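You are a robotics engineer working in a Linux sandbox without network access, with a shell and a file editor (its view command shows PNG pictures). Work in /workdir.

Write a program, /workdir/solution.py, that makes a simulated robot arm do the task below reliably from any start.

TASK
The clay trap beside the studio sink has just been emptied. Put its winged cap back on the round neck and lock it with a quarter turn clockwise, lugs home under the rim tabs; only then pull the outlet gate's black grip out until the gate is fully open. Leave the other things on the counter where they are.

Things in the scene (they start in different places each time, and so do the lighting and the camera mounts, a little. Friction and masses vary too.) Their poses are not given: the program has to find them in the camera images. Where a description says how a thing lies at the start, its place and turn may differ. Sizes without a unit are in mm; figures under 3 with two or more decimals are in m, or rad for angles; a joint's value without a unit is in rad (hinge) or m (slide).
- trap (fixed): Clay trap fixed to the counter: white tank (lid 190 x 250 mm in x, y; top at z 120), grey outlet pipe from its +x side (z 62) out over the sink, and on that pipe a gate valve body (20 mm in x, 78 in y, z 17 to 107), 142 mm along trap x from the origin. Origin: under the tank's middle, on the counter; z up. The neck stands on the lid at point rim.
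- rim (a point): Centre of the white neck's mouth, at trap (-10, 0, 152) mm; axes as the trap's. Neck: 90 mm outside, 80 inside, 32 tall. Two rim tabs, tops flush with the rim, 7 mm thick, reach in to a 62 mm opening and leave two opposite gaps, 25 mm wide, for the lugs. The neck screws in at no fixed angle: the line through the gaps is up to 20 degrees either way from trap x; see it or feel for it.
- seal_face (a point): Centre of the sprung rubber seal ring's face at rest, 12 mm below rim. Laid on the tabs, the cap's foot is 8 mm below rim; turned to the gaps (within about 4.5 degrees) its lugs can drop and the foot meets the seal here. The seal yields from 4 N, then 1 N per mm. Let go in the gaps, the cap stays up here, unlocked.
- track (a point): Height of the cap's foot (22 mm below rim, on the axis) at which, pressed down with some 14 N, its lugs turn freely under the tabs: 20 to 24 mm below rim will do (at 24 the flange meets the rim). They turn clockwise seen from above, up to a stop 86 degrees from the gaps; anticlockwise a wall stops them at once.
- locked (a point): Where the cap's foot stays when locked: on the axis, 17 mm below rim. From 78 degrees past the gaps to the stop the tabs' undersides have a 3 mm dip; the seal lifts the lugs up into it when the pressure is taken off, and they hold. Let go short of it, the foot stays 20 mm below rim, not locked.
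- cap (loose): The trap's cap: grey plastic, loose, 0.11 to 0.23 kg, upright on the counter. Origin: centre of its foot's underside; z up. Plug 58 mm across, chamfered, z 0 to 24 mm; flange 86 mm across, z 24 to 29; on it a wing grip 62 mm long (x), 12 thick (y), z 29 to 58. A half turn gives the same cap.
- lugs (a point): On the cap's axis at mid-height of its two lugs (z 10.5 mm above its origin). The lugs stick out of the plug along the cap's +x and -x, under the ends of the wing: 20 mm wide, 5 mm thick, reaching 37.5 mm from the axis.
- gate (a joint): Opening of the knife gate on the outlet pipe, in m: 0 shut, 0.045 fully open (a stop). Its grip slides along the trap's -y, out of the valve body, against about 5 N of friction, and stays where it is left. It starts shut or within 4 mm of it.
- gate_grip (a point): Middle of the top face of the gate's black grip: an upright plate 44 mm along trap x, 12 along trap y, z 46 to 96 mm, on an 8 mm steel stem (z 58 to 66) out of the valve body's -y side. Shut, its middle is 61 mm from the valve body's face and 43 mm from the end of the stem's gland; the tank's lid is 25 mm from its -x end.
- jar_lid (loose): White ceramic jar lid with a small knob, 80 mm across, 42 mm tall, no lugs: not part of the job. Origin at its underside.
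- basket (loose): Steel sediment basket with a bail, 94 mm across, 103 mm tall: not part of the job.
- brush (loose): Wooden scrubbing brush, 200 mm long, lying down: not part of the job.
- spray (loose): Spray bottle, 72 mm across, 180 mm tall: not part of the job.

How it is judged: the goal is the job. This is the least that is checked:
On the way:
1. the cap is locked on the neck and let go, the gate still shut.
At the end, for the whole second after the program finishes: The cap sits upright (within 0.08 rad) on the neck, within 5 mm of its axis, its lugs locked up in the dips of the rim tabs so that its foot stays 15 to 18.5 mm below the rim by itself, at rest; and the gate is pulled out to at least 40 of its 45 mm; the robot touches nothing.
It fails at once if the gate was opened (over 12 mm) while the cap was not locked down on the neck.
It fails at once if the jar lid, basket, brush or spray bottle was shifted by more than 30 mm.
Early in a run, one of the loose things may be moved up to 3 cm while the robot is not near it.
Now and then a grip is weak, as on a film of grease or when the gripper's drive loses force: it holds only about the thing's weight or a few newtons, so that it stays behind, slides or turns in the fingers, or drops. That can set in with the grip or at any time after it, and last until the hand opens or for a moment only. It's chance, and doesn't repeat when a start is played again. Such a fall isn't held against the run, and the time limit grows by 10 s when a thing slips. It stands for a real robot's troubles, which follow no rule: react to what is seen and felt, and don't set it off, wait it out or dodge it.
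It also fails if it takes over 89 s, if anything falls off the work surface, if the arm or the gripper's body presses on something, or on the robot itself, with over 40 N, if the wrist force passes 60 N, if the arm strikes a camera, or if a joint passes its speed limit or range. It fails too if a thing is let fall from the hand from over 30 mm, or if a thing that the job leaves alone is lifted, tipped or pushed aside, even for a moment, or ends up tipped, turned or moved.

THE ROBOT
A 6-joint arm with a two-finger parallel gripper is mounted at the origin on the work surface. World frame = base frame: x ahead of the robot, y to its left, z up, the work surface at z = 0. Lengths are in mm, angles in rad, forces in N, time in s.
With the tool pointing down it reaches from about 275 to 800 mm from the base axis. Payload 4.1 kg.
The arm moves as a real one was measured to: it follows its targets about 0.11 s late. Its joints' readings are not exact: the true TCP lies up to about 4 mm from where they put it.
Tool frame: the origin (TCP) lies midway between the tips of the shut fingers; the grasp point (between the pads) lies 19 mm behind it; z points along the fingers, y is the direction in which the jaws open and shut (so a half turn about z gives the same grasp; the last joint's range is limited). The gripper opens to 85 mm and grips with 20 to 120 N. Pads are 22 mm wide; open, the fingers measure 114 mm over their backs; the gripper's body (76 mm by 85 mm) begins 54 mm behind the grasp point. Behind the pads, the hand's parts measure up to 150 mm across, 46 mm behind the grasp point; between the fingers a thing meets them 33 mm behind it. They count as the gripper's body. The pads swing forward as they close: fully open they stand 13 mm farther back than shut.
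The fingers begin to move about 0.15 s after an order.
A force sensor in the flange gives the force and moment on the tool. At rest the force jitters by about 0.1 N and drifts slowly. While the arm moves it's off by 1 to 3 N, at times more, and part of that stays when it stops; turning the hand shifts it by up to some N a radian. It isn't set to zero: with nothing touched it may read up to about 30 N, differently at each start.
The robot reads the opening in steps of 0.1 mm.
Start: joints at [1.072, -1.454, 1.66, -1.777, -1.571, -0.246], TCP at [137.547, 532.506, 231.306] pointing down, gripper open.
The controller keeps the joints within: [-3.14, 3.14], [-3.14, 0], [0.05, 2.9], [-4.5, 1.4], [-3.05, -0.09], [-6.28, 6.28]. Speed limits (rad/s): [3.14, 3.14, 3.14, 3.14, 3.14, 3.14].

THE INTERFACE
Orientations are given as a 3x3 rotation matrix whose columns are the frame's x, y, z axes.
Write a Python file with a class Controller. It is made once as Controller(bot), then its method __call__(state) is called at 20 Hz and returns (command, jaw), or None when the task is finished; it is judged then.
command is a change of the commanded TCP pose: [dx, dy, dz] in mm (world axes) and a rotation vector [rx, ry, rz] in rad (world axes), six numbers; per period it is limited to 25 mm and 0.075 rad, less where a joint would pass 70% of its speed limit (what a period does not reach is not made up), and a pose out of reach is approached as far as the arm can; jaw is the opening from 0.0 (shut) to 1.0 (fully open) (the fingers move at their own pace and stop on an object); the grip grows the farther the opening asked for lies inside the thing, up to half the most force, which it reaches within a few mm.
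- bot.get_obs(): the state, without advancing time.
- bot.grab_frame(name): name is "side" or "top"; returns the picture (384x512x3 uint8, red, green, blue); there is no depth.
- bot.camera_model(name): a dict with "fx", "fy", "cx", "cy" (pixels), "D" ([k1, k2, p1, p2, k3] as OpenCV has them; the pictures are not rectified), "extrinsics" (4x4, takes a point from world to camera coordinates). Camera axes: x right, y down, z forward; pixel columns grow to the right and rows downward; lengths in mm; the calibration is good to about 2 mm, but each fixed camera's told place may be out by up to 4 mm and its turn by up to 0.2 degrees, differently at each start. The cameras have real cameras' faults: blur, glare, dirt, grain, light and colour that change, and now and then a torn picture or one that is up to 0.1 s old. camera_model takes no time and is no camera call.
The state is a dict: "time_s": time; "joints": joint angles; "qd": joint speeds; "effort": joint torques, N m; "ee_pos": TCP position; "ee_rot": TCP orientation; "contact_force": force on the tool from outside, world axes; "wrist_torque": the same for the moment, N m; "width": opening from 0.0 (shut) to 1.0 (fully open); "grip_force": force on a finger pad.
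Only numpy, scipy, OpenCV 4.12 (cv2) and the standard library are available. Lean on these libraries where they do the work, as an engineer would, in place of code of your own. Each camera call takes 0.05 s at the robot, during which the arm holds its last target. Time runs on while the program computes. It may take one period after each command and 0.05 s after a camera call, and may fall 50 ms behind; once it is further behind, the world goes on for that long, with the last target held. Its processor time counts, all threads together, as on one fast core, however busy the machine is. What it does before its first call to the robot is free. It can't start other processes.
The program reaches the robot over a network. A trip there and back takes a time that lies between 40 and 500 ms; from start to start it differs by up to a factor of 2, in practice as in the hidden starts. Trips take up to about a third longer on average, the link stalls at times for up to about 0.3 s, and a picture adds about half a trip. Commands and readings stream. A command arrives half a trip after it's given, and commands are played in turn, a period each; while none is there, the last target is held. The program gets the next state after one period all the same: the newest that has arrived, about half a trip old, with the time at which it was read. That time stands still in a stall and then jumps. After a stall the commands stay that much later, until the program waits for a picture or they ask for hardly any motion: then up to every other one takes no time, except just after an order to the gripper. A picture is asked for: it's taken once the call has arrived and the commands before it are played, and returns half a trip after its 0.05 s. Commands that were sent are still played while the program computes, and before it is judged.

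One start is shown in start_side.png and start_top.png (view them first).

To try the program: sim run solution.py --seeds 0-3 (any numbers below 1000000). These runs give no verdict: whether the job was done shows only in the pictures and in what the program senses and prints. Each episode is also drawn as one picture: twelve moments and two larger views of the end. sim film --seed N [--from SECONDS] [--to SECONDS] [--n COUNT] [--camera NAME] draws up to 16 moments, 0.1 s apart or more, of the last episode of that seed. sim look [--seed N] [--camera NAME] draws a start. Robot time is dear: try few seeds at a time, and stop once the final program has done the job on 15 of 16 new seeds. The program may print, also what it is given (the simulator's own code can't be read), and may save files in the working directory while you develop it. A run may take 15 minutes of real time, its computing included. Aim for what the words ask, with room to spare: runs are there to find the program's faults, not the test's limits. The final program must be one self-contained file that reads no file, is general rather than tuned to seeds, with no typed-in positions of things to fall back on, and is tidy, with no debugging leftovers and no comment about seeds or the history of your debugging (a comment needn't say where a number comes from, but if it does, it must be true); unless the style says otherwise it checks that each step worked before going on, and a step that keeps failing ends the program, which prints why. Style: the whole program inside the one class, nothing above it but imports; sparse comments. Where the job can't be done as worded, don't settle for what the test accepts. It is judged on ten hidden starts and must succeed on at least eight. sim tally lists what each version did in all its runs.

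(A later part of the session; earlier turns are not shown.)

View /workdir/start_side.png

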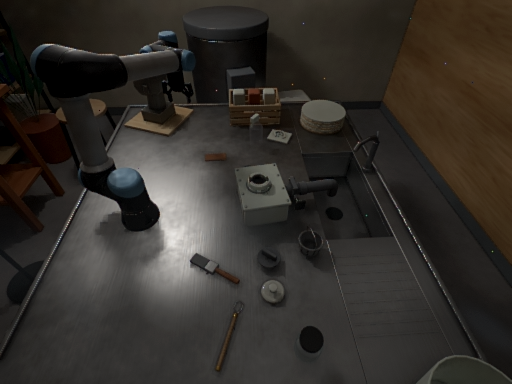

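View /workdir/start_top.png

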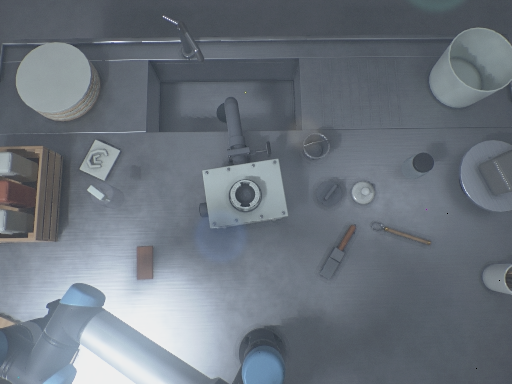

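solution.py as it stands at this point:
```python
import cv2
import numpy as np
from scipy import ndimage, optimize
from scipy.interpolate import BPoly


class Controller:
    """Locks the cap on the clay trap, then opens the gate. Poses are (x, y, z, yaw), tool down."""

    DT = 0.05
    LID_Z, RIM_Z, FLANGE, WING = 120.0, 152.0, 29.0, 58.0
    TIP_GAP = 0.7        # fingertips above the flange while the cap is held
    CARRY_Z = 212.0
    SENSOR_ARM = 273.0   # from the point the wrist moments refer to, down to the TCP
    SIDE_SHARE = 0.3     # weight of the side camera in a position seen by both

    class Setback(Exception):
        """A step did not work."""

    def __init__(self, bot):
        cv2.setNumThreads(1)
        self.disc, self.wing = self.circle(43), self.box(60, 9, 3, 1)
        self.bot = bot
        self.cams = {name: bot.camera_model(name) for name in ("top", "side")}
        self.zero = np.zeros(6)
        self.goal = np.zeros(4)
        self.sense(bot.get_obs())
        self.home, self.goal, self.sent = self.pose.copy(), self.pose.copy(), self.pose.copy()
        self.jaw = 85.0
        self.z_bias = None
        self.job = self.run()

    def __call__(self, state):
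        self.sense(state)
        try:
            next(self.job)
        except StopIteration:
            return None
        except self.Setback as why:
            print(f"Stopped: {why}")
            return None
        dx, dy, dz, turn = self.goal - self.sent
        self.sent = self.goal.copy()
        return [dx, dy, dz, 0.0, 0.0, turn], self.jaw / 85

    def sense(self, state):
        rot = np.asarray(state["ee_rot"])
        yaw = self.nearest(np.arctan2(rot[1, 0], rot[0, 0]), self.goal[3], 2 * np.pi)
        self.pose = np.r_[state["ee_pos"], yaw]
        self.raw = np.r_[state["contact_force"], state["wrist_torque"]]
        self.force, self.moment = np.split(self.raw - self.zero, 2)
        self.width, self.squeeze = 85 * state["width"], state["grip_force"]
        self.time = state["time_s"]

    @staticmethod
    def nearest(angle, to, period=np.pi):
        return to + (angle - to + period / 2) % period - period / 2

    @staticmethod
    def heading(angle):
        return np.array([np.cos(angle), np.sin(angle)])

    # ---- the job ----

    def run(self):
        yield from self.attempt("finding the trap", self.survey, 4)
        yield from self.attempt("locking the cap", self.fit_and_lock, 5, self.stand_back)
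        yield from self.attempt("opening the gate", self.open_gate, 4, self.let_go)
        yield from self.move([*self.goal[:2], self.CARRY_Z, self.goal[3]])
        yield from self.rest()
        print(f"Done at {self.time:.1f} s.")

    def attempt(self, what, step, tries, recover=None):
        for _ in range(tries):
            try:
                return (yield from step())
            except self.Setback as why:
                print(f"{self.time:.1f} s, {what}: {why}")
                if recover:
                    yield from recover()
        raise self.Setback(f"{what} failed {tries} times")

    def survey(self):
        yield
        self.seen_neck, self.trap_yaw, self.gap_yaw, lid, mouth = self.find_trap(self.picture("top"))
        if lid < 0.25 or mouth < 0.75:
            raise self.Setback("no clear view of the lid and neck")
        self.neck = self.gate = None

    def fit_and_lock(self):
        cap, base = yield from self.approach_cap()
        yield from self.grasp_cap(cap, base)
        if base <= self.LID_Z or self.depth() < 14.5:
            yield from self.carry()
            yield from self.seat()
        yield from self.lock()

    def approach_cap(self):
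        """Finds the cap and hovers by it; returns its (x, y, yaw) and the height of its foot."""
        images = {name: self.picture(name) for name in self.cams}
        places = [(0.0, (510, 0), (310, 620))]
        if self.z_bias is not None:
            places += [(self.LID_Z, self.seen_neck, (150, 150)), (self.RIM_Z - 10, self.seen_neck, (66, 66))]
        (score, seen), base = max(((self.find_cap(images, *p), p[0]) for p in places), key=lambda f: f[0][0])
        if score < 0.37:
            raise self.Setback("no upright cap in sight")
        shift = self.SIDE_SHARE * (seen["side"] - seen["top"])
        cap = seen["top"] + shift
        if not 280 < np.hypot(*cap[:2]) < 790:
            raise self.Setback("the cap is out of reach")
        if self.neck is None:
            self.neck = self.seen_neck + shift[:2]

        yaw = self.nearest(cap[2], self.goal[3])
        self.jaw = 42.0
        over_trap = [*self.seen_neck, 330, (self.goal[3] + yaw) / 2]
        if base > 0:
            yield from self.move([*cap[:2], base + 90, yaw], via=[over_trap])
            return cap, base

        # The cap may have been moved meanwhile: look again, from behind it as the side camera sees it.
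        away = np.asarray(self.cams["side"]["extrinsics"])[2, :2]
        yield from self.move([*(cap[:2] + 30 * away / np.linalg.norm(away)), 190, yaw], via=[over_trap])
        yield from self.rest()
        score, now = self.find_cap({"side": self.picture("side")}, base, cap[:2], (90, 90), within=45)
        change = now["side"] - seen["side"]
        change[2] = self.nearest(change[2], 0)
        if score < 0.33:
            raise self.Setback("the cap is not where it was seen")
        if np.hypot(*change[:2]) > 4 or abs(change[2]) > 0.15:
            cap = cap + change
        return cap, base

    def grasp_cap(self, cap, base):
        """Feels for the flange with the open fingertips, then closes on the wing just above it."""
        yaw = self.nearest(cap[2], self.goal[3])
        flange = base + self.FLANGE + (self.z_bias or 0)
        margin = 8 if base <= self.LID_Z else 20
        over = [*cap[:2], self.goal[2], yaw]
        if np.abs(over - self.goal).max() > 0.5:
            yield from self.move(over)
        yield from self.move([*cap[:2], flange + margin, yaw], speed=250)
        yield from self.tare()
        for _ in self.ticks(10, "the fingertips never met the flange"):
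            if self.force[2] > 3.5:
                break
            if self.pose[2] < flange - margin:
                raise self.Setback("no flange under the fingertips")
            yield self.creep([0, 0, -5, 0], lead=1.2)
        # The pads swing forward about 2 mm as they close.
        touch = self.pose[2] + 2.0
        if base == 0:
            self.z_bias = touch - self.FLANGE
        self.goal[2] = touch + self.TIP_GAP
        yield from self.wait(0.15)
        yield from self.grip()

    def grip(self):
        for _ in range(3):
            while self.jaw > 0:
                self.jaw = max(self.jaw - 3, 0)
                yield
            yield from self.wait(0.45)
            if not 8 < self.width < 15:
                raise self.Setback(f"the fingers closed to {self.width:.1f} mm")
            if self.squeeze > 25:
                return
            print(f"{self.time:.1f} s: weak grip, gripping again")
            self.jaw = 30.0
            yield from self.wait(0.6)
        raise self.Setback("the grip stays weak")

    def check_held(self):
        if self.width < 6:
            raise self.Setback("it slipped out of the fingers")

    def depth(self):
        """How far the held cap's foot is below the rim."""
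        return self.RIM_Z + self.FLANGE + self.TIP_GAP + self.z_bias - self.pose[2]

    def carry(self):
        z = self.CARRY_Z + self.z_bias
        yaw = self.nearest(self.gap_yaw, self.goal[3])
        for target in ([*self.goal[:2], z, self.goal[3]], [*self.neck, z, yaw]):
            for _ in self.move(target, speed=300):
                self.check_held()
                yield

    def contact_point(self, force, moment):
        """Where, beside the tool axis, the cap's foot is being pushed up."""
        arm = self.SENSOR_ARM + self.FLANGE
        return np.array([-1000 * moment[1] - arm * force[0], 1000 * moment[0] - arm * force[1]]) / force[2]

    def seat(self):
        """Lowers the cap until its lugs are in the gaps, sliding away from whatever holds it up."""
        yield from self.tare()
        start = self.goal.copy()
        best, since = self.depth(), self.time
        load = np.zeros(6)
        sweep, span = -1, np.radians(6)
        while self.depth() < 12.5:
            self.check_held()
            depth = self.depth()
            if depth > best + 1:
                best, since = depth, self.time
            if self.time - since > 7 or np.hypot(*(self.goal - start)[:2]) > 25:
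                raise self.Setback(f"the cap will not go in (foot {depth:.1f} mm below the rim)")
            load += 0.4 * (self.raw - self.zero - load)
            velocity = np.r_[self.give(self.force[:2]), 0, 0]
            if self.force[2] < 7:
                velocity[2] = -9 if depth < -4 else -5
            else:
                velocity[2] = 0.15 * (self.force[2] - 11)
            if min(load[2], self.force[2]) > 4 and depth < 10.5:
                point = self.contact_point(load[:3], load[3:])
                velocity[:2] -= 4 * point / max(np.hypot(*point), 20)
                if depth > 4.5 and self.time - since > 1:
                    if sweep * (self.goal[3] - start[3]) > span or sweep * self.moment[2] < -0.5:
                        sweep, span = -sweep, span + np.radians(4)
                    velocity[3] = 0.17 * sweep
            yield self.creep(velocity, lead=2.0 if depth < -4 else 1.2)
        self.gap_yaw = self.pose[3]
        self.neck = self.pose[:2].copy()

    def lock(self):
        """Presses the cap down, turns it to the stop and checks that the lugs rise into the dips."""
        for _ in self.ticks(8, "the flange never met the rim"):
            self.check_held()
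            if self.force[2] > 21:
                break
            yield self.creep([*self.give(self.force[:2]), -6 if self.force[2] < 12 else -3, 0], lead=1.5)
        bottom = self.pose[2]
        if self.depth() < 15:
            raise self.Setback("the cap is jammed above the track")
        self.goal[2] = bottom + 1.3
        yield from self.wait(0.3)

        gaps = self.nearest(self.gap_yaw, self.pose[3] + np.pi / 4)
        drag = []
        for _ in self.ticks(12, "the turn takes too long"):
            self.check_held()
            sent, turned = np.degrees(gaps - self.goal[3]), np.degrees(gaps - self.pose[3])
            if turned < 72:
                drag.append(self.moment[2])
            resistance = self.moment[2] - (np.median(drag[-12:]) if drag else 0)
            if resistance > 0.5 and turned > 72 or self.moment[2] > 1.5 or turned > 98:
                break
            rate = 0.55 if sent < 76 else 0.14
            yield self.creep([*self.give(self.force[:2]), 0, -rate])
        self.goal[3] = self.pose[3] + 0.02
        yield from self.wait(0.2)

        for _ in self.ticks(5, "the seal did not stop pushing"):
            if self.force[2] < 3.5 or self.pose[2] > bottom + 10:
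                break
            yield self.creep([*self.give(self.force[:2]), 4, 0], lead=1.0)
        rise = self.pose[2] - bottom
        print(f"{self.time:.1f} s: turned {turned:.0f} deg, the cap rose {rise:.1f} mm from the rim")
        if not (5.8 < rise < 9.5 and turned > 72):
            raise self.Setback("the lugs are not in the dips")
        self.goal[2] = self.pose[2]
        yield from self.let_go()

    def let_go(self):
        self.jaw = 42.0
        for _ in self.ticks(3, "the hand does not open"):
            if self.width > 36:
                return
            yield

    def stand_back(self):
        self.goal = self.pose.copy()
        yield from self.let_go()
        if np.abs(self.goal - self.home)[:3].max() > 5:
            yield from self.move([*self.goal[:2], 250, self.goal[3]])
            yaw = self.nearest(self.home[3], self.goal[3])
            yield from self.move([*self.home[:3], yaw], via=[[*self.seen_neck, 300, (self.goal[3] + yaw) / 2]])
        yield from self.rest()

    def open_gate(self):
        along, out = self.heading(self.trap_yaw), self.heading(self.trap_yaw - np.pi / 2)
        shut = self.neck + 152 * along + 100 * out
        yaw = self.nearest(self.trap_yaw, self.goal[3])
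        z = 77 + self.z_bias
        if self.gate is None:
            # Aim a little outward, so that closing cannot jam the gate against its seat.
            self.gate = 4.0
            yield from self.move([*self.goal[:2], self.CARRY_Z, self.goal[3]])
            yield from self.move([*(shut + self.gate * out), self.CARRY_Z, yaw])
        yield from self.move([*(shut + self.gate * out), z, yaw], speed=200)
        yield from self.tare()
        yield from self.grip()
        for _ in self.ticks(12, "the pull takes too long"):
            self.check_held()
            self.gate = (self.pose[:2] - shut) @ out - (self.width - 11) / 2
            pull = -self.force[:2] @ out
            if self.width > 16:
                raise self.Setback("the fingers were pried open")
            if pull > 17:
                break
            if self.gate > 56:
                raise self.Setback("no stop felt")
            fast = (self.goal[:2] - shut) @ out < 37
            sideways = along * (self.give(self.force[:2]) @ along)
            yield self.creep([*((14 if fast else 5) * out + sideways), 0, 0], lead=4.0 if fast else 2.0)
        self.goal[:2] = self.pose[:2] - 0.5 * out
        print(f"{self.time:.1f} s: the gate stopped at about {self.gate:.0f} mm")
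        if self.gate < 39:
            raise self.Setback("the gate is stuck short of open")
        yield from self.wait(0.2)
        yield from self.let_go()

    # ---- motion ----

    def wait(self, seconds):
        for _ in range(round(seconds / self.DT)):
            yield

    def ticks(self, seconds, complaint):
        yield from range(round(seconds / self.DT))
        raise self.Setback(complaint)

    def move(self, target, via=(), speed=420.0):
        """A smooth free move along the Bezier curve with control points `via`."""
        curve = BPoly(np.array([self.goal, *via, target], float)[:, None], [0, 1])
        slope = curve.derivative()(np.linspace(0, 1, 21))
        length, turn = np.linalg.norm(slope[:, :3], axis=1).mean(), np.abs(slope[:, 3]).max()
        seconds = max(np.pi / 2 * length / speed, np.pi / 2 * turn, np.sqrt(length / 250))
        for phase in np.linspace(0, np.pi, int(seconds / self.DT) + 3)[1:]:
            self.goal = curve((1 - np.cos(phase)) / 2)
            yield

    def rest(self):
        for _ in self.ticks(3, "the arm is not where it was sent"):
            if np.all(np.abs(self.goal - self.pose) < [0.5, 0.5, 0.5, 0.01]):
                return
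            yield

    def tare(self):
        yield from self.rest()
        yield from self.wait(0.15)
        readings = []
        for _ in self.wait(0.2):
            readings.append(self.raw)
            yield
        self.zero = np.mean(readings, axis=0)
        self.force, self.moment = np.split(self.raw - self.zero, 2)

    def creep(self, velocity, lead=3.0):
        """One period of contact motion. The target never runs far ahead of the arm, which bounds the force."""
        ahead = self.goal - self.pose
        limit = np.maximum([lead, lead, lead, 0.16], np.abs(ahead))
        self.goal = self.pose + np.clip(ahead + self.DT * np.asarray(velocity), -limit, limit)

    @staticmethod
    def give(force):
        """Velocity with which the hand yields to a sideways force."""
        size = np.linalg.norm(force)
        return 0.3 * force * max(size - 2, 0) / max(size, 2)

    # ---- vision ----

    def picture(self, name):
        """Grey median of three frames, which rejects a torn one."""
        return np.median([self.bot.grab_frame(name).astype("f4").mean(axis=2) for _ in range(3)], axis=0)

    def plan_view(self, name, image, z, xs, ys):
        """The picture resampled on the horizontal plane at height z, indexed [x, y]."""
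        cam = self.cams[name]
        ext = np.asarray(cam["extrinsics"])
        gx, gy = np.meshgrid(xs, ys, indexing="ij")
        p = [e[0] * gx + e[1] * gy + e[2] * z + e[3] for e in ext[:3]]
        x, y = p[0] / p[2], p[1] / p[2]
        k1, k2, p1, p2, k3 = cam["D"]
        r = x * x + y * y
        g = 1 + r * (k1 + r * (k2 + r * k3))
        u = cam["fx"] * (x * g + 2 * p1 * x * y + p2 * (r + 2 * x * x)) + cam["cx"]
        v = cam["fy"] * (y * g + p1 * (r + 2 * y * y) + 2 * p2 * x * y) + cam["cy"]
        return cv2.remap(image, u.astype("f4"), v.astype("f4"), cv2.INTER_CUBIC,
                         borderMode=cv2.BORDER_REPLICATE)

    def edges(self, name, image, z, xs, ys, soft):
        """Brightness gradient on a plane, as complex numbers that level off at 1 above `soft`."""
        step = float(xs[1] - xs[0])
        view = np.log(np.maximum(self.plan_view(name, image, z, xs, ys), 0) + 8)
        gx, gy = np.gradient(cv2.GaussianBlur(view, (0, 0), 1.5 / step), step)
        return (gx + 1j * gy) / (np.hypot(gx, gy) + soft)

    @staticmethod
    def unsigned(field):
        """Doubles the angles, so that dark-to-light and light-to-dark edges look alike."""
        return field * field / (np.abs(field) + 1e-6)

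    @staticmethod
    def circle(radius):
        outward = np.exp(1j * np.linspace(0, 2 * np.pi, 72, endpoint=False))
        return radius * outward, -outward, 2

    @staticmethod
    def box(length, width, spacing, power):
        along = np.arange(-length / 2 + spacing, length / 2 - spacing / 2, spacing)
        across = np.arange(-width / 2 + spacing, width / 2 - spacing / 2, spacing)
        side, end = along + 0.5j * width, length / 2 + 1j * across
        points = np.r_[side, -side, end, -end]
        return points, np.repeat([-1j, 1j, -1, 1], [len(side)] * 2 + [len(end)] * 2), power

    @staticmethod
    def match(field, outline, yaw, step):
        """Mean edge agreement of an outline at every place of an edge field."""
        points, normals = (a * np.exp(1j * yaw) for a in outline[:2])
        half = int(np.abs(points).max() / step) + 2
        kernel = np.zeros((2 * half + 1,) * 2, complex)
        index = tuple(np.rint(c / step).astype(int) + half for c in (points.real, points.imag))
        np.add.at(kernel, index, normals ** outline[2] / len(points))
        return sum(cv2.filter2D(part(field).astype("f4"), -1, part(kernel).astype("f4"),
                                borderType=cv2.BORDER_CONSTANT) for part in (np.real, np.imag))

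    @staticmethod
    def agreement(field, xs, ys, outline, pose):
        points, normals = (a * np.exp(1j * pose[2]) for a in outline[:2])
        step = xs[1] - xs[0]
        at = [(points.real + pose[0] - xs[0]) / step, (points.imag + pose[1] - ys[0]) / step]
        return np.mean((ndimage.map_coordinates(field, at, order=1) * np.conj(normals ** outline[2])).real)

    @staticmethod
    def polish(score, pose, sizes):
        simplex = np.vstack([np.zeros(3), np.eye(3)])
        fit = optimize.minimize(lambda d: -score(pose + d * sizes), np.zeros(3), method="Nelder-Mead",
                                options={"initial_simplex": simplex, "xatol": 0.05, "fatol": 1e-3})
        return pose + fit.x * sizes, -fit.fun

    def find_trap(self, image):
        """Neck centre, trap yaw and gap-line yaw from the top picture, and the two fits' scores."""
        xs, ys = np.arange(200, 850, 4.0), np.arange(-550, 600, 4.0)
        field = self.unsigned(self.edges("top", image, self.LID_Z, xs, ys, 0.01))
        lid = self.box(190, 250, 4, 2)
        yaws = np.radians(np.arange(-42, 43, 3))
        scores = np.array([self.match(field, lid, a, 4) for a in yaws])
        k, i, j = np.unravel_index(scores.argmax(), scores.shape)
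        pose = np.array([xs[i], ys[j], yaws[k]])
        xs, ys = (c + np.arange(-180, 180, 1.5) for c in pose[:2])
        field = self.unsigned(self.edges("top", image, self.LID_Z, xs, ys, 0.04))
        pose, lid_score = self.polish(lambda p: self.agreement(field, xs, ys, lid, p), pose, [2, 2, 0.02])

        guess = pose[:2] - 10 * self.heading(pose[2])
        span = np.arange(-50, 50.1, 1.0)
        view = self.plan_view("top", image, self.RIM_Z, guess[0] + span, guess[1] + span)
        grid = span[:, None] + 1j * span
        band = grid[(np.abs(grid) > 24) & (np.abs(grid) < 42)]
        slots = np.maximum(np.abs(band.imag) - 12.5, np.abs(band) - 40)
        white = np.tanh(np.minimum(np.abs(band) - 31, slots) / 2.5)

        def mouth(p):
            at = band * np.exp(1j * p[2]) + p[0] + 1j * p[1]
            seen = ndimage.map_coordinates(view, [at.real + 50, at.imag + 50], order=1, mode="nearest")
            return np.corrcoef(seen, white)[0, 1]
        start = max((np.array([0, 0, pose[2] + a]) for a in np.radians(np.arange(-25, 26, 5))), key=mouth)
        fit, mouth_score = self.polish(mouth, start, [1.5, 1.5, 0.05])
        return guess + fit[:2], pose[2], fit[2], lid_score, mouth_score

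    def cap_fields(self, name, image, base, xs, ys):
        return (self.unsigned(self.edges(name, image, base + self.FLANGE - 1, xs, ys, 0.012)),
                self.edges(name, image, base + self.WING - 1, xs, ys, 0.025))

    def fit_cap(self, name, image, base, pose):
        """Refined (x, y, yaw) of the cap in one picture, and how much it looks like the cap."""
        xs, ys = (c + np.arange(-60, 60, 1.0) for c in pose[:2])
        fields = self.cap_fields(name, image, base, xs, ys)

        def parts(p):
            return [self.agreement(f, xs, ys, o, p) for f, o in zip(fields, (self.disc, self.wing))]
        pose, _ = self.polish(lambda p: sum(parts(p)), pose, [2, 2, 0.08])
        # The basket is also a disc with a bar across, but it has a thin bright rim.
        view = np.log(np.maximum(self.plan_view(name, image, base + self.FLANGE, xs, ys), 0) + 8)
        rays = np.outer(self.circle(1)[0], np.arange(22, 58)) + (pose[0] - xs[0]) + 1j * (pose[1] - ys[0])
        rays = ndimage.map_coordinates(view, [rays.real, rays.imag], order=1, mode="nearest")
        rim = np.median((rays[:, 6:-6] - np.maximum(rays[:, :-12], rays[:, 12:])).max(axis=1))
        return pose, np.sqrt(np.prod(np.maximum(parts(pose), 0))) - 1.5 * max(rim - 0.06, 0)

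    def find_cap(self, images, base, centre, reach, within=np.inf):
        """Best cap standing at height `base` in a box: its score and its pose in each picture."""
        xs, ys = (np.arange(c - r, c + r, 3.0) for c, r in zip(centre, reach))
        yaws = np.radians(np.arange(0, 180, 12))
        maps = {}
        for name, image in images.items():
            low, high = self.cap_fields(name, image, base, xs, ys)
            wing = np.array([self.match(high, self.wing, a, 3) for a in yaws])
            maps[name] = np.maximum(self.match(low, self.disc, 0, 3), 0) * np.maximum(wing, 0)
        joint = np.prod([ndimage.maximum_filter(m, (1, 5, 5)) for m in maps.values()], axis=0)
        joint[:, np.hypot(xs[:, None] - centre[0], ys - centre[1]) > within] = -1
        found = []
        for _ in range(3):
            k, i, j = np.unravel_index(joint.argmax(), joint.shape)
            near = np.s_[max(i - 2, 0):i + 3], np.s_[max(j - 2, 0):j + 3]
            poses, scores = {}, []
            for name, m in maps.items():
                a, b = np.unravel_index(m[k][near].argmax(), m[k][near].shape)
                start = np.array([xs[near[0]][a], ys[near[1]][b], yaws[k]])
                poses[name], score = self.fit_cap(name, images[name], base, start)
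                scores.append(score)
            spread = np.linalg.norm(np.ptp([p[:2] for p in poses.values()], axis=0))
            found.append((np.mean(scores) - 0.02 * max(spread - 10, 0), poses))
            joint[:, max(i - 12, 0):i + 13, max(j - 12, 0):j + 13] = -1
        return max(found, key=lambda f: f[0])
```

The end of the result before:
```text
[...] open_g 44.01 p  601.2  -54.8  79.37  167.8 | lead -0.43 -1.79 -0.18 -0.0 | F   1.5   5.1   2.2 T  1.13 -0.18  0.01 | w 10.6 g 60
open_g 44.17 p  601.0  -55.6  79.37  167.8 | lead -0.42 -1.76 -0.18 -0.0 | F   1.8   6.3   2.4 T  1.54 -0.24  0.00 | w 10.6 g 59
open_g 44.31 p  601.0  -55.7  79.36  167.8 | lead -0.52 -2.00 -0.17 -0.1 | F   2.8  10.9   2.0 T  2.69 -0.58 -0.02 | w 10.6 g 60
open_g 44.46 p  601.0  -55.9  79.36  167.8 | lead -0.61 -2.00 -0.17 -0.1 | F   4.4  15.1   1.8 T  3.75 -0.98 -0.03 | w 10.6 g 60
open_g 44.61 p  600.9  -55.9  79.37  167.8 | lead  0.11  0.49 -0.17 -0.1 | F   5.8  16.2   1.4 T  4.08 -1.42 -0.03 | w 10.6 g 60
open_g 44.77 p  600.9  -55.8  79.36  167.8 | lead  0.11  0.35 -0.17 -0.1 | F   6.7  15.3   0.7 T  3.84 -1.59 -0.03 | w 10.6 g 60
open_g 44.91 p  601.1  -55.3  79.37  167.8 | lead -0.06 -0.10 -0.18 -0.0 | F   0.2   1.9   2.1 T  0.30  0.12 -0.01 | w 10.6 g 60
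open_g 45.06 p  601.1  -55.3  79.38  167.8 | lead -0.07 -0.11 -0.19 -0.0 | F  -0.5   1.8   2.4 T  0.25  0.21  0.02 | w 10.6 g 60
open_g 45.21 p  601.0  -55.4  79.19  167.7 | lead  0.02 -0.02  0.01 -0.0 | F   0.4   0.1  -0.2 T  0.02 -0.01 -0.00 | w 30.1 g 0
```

```bash
cd /workdir; python3 - <<'E'
s=open('solution.py').read()
def rep(a,b):
    global s
    assert s.count(a)==1,a
    s=s.replace(a,b)
def between(a,b,new):
    global s
    i=s.index(a);j=s.index(b,i);s=s[:i]+new+s[j:]
between("    def creep(","    # ---- vision",'''    def push(self, direction, speed):
        """One period of feeling along. The target may not run far ahead of the arm, in case the link stalls."""
        direction = np.asarray(direction, float)
        allowed = 0.27 * speed + 0.14 * abs(self.force @ direction)
        ahead = (self.goal - self.pose)[:3] @ direction
        self.goal[:3] += direction * np.clip(allowed - ahead, 0, speed * self.DT)

    def twist(self, rate):
        if (self.goal[3] - self.pose[3]) / rate < 0.35:
            self.goal[3] += rate * self.DT

    def comply(self, axes=np.eye(2)):
        """One period of yielding to the sideways force."""
        force = axes @ self.force[:2]
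        size = np.linalg.norm(force)
        self.goal[:2] += 0.3 * self.DT * max(size - 2, 0) / max(size, 2) * force @ axes

''')
rep("    SIDE_SHARE =","    UP, DOWN = (0, 0, 1), (0, 0, -1)\n    SIDE_SHARE =")
rep("            yield self.creep([0, 0, -5, 0], lead=1.2)\n","            self.push(self.DOWN, 5)\n            yield\n")
between("            velocity = np.r_[self.give","        self.gap_yaw = self.pose[3]",'''            self.comply()
            if self.force[2] < 7:
                self.push(self.DOWN, 9 if depth < -3 else 5)
            else:
                self.goal[2] += 0.15 * (self.force[2] - 11) * self.DT
            if min(load[2], self.force[2]) > 4 and depth < 10.5:
                point = self.contact_point(load[:3], load[3:])
                self.goal[:2] -= 4 * self.DT * point / max(np.hypot(*point), 20)
                if depth > 4.5 and self.time - since > 1:
                    if sweep * (self.goal[3] - start[3]) > span or sweep * self.moment[2] < -0.5:
                        sweep, span = -sweep, span + np.radians(4)
                    self.twist(0.17 * sweep)
            yield
''')
rep("        yield from self.lock()\n","        bottom = yield from self.press()\n        turned = yield from self.turn(bottom)\n        yield from self.confirm_lock(bottom, turned)\n        yield from self.let_go()\n")
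between("    def lock(self)","    def let_go",'''    def press(self):
        """Compresses the seal until the flange meets the rim; returns the hand's height there."""
        for _ in self.ticks(8, "the flange never met the rim"):
            self.check_held()
            if self.force[2] > 24:
                break
            self.comply()
            self.push(self.DOWN, 8 if self.force[2] < 12 else 4)
            yield
        if self.depth() < 15:
            raise self.Setback("the cap is jammed above the track")
        self.goal[2] += 2
        return self.pose[2]

    def turn(self, bottom):
        """Turns the cap clockwise along the track until it stops; returns the degrees past the gaps."""
        yield from self.wait(0.3)
        gaps = self.nearest(self.gap_yaw, self.pose[3] + np.pi / 4)
        drag = [self.moment[2]]
        for _ in self.ticks(14, "the turn takes too long"):
            self.check_held()
            sent, turned = np.degrees(gaps - self.goal[3]), np.degrees(gaps - self.pose[3])
            if turned < 74:
                drag.append(self.moment[2])
            if self.moment[2] > min(np.median(drag[-12:]) + 0.6, 1.6) and turned > 74 or self.moment[2] > 1.6 or turned > 98:
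                break
            self.comply()
            self.goal[2] += 1.5 * (bottom + 1.5 - self.pose[2]) * self.DT
            self.twist(-np.interp(np.hypot(*self.force[:2]), [12, 22], [0.55, 0.14]) if sent < 77 else -0.14)
            yield
        self.goal[3] = self.pose[3] + 0.015
        yield from self.wait(0.2)
        return turned

    def confirm_lock(self, bottom, turned):
        """Lets the seal lift the cap until the tabs hold it: by 7 mm in the dips, by 4 mm short of them."""
        trace = []
        for _ in self.ticks(5, "the cap does not rise"):
            rise = self.pose[2] - bottom
            trace.append((rise, self.force[2]))
            before = next((f for z, f in reversed(trace) if z < rise - 1), 0)
            if self.force[2] < min(before - 3.5, 2) or rise > 9.5:
                break
            self.comply()
            self.push(self.UP, 4)
            yield
        self.goal[2] = self.pose[2]
        print(f"{self.time:.1f} s: turned {turned:.0f} deg, the cap rose {rise:.1f} mm")
        if not (5.8 < rise < 9.5 and 74 < turned <= 98):
            raise self.Setback("the lugs are not in the dips")

''')
between("            fast = (self.goal","        self.goal[:2] = self.pose[:2] - 0.5",'''            self.comply(along[None])
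            self.push([*out, 0], 18 if (self.goal[:2] - shut) @ out < 38 else 6)
            yield
''')
open('solution.py','w').write(s)
E
cat solution.py wrap.py > dev.py; sim run dev.py --seeds 0-3
```

```text
seed 0: ran (45.73 s, 1.9 s of it while the program computed)
  peaks (forces smoothed over 0.04 s; joint_speed as a share of its limit): {'wrist_N': 31.22, 'joint_speed': 0.34}
  printed:
      trap [478.8  49.5] [-13.9  -4.7] [0.64 0.93]
      0.0 cap base 0 0.67 {'top': [484.6, -432.4, 51.8], 'side': [480.8, -434.4, 51.7]}
      7.2 cap base 0 0.68 {'side': [483.7, -451.0, 51.7]}
      seated in 7.3 s [ 2.2 -0.6 -0.  -0. ] zbias 2.5
    32.5 s: turned 88 deg, the cap rose 6.1 mm
    42.7 s: the gate stopped at about 48 mm
    Done at 44.4 s.
      log /workdir/logs/15988.pkl min squeeze 60
seed 1: ran (48.81 s, 1.71 s of it while the program computed)
  peaks (forces smoothed over 0.04 s; joint_speed as a share of its limit): {'wrist_N': 43.77, 'joint_speed': 0.51}
  printed:
      trap [369.7 252. ] [13.3  9. ] [0.47 0.96]
      0.0 cap base 0 0.38 {'top': [526.0, -171.6, 146.9], 'side': [532.6, -184.1, 146.4]}
      6.8 cap base 0 0.45 {'side': [556.5, -195.7, 150.5]}
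    12.6 s: weak grip, gripping again
      seated in 7.8 s [-4.3 -1.8 -0.   0. ] zbias 2.4
    34.6 s: turned 88 deg, the cap rose 7.2 mm
    45.6 s: the gate stopped at about 49 mm
    Done at 47.4 s.
      log /workdir/logs/15993.pkl min squeeze 4
seed 2: ran (45.13 s, 2.0 s of it while the program computed)
  peaks (forces smoothed over 0.04 s; joint_speed as a share of its limit): {'wrist_N': 29.96, 'joint_speed': 0.33}
  printed:
      trap [505.8  31.9] [-11.8 -28.8] [0.7  0.97]
      0.0 cap base 0 0.55 {'top': [582.5, -297.5, 174.3], 'side': [579.2, -295.9, 170.3]}
      7.0 cap base 0 0.67 {'side': [594.0, -285.9, 170.3]}
      seated in 7.3 s [ 0.8 -2.  -0.  -0. ] zbias 2.6
    31.3 s: turned 88 deg, the cap rose 7.1 mm
    42.0 s: the gate stopped at about 46 mm
    Done at 43.7 s.
      log /workdir/logs/15991.pkl min squeeze 59
seed 3: ran (43.64 s, 2.26 s of it while the program computed)
  peaks (forces smoothed over 0.04 s; joint_speed as a share of its limit): {'wrist_N': 29.41, 'joint_speed': 0.33}
  printed:
      trap [480.6  86.8] [  2.4 -10.4] [0.58 0.97]
      0.0 cap base 0 0.56 {'top': [501.3, -263.7, 166.4], 'side': [501.4, -261.8, 165.0]}
      7.0 cap base 0 0.63 {'side': [521.5, -270.1, 166.0]}
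      seated in 6.8 s [-0.1  0.  -0.   0. ] zbias 2.5
    30.8 s: turned 88 deg, the cap rose 7.1 mm
    40.5 s: the gate stopped at about 45 mm
    Done at 42.2 s.
      log /workdir/logs/15998.pkl min squeeze 59
seed 0 drawn, picture: /workdir/pics/film_42_0.png
seed 1 drawn, picture: /workdir/pics/film_42_1.png
seed 2 drawn, picture: /workdir/pics/film_42_2.png
seed 3 drawn, picture: /workdir/pics/film_42_3.png
4 run
```

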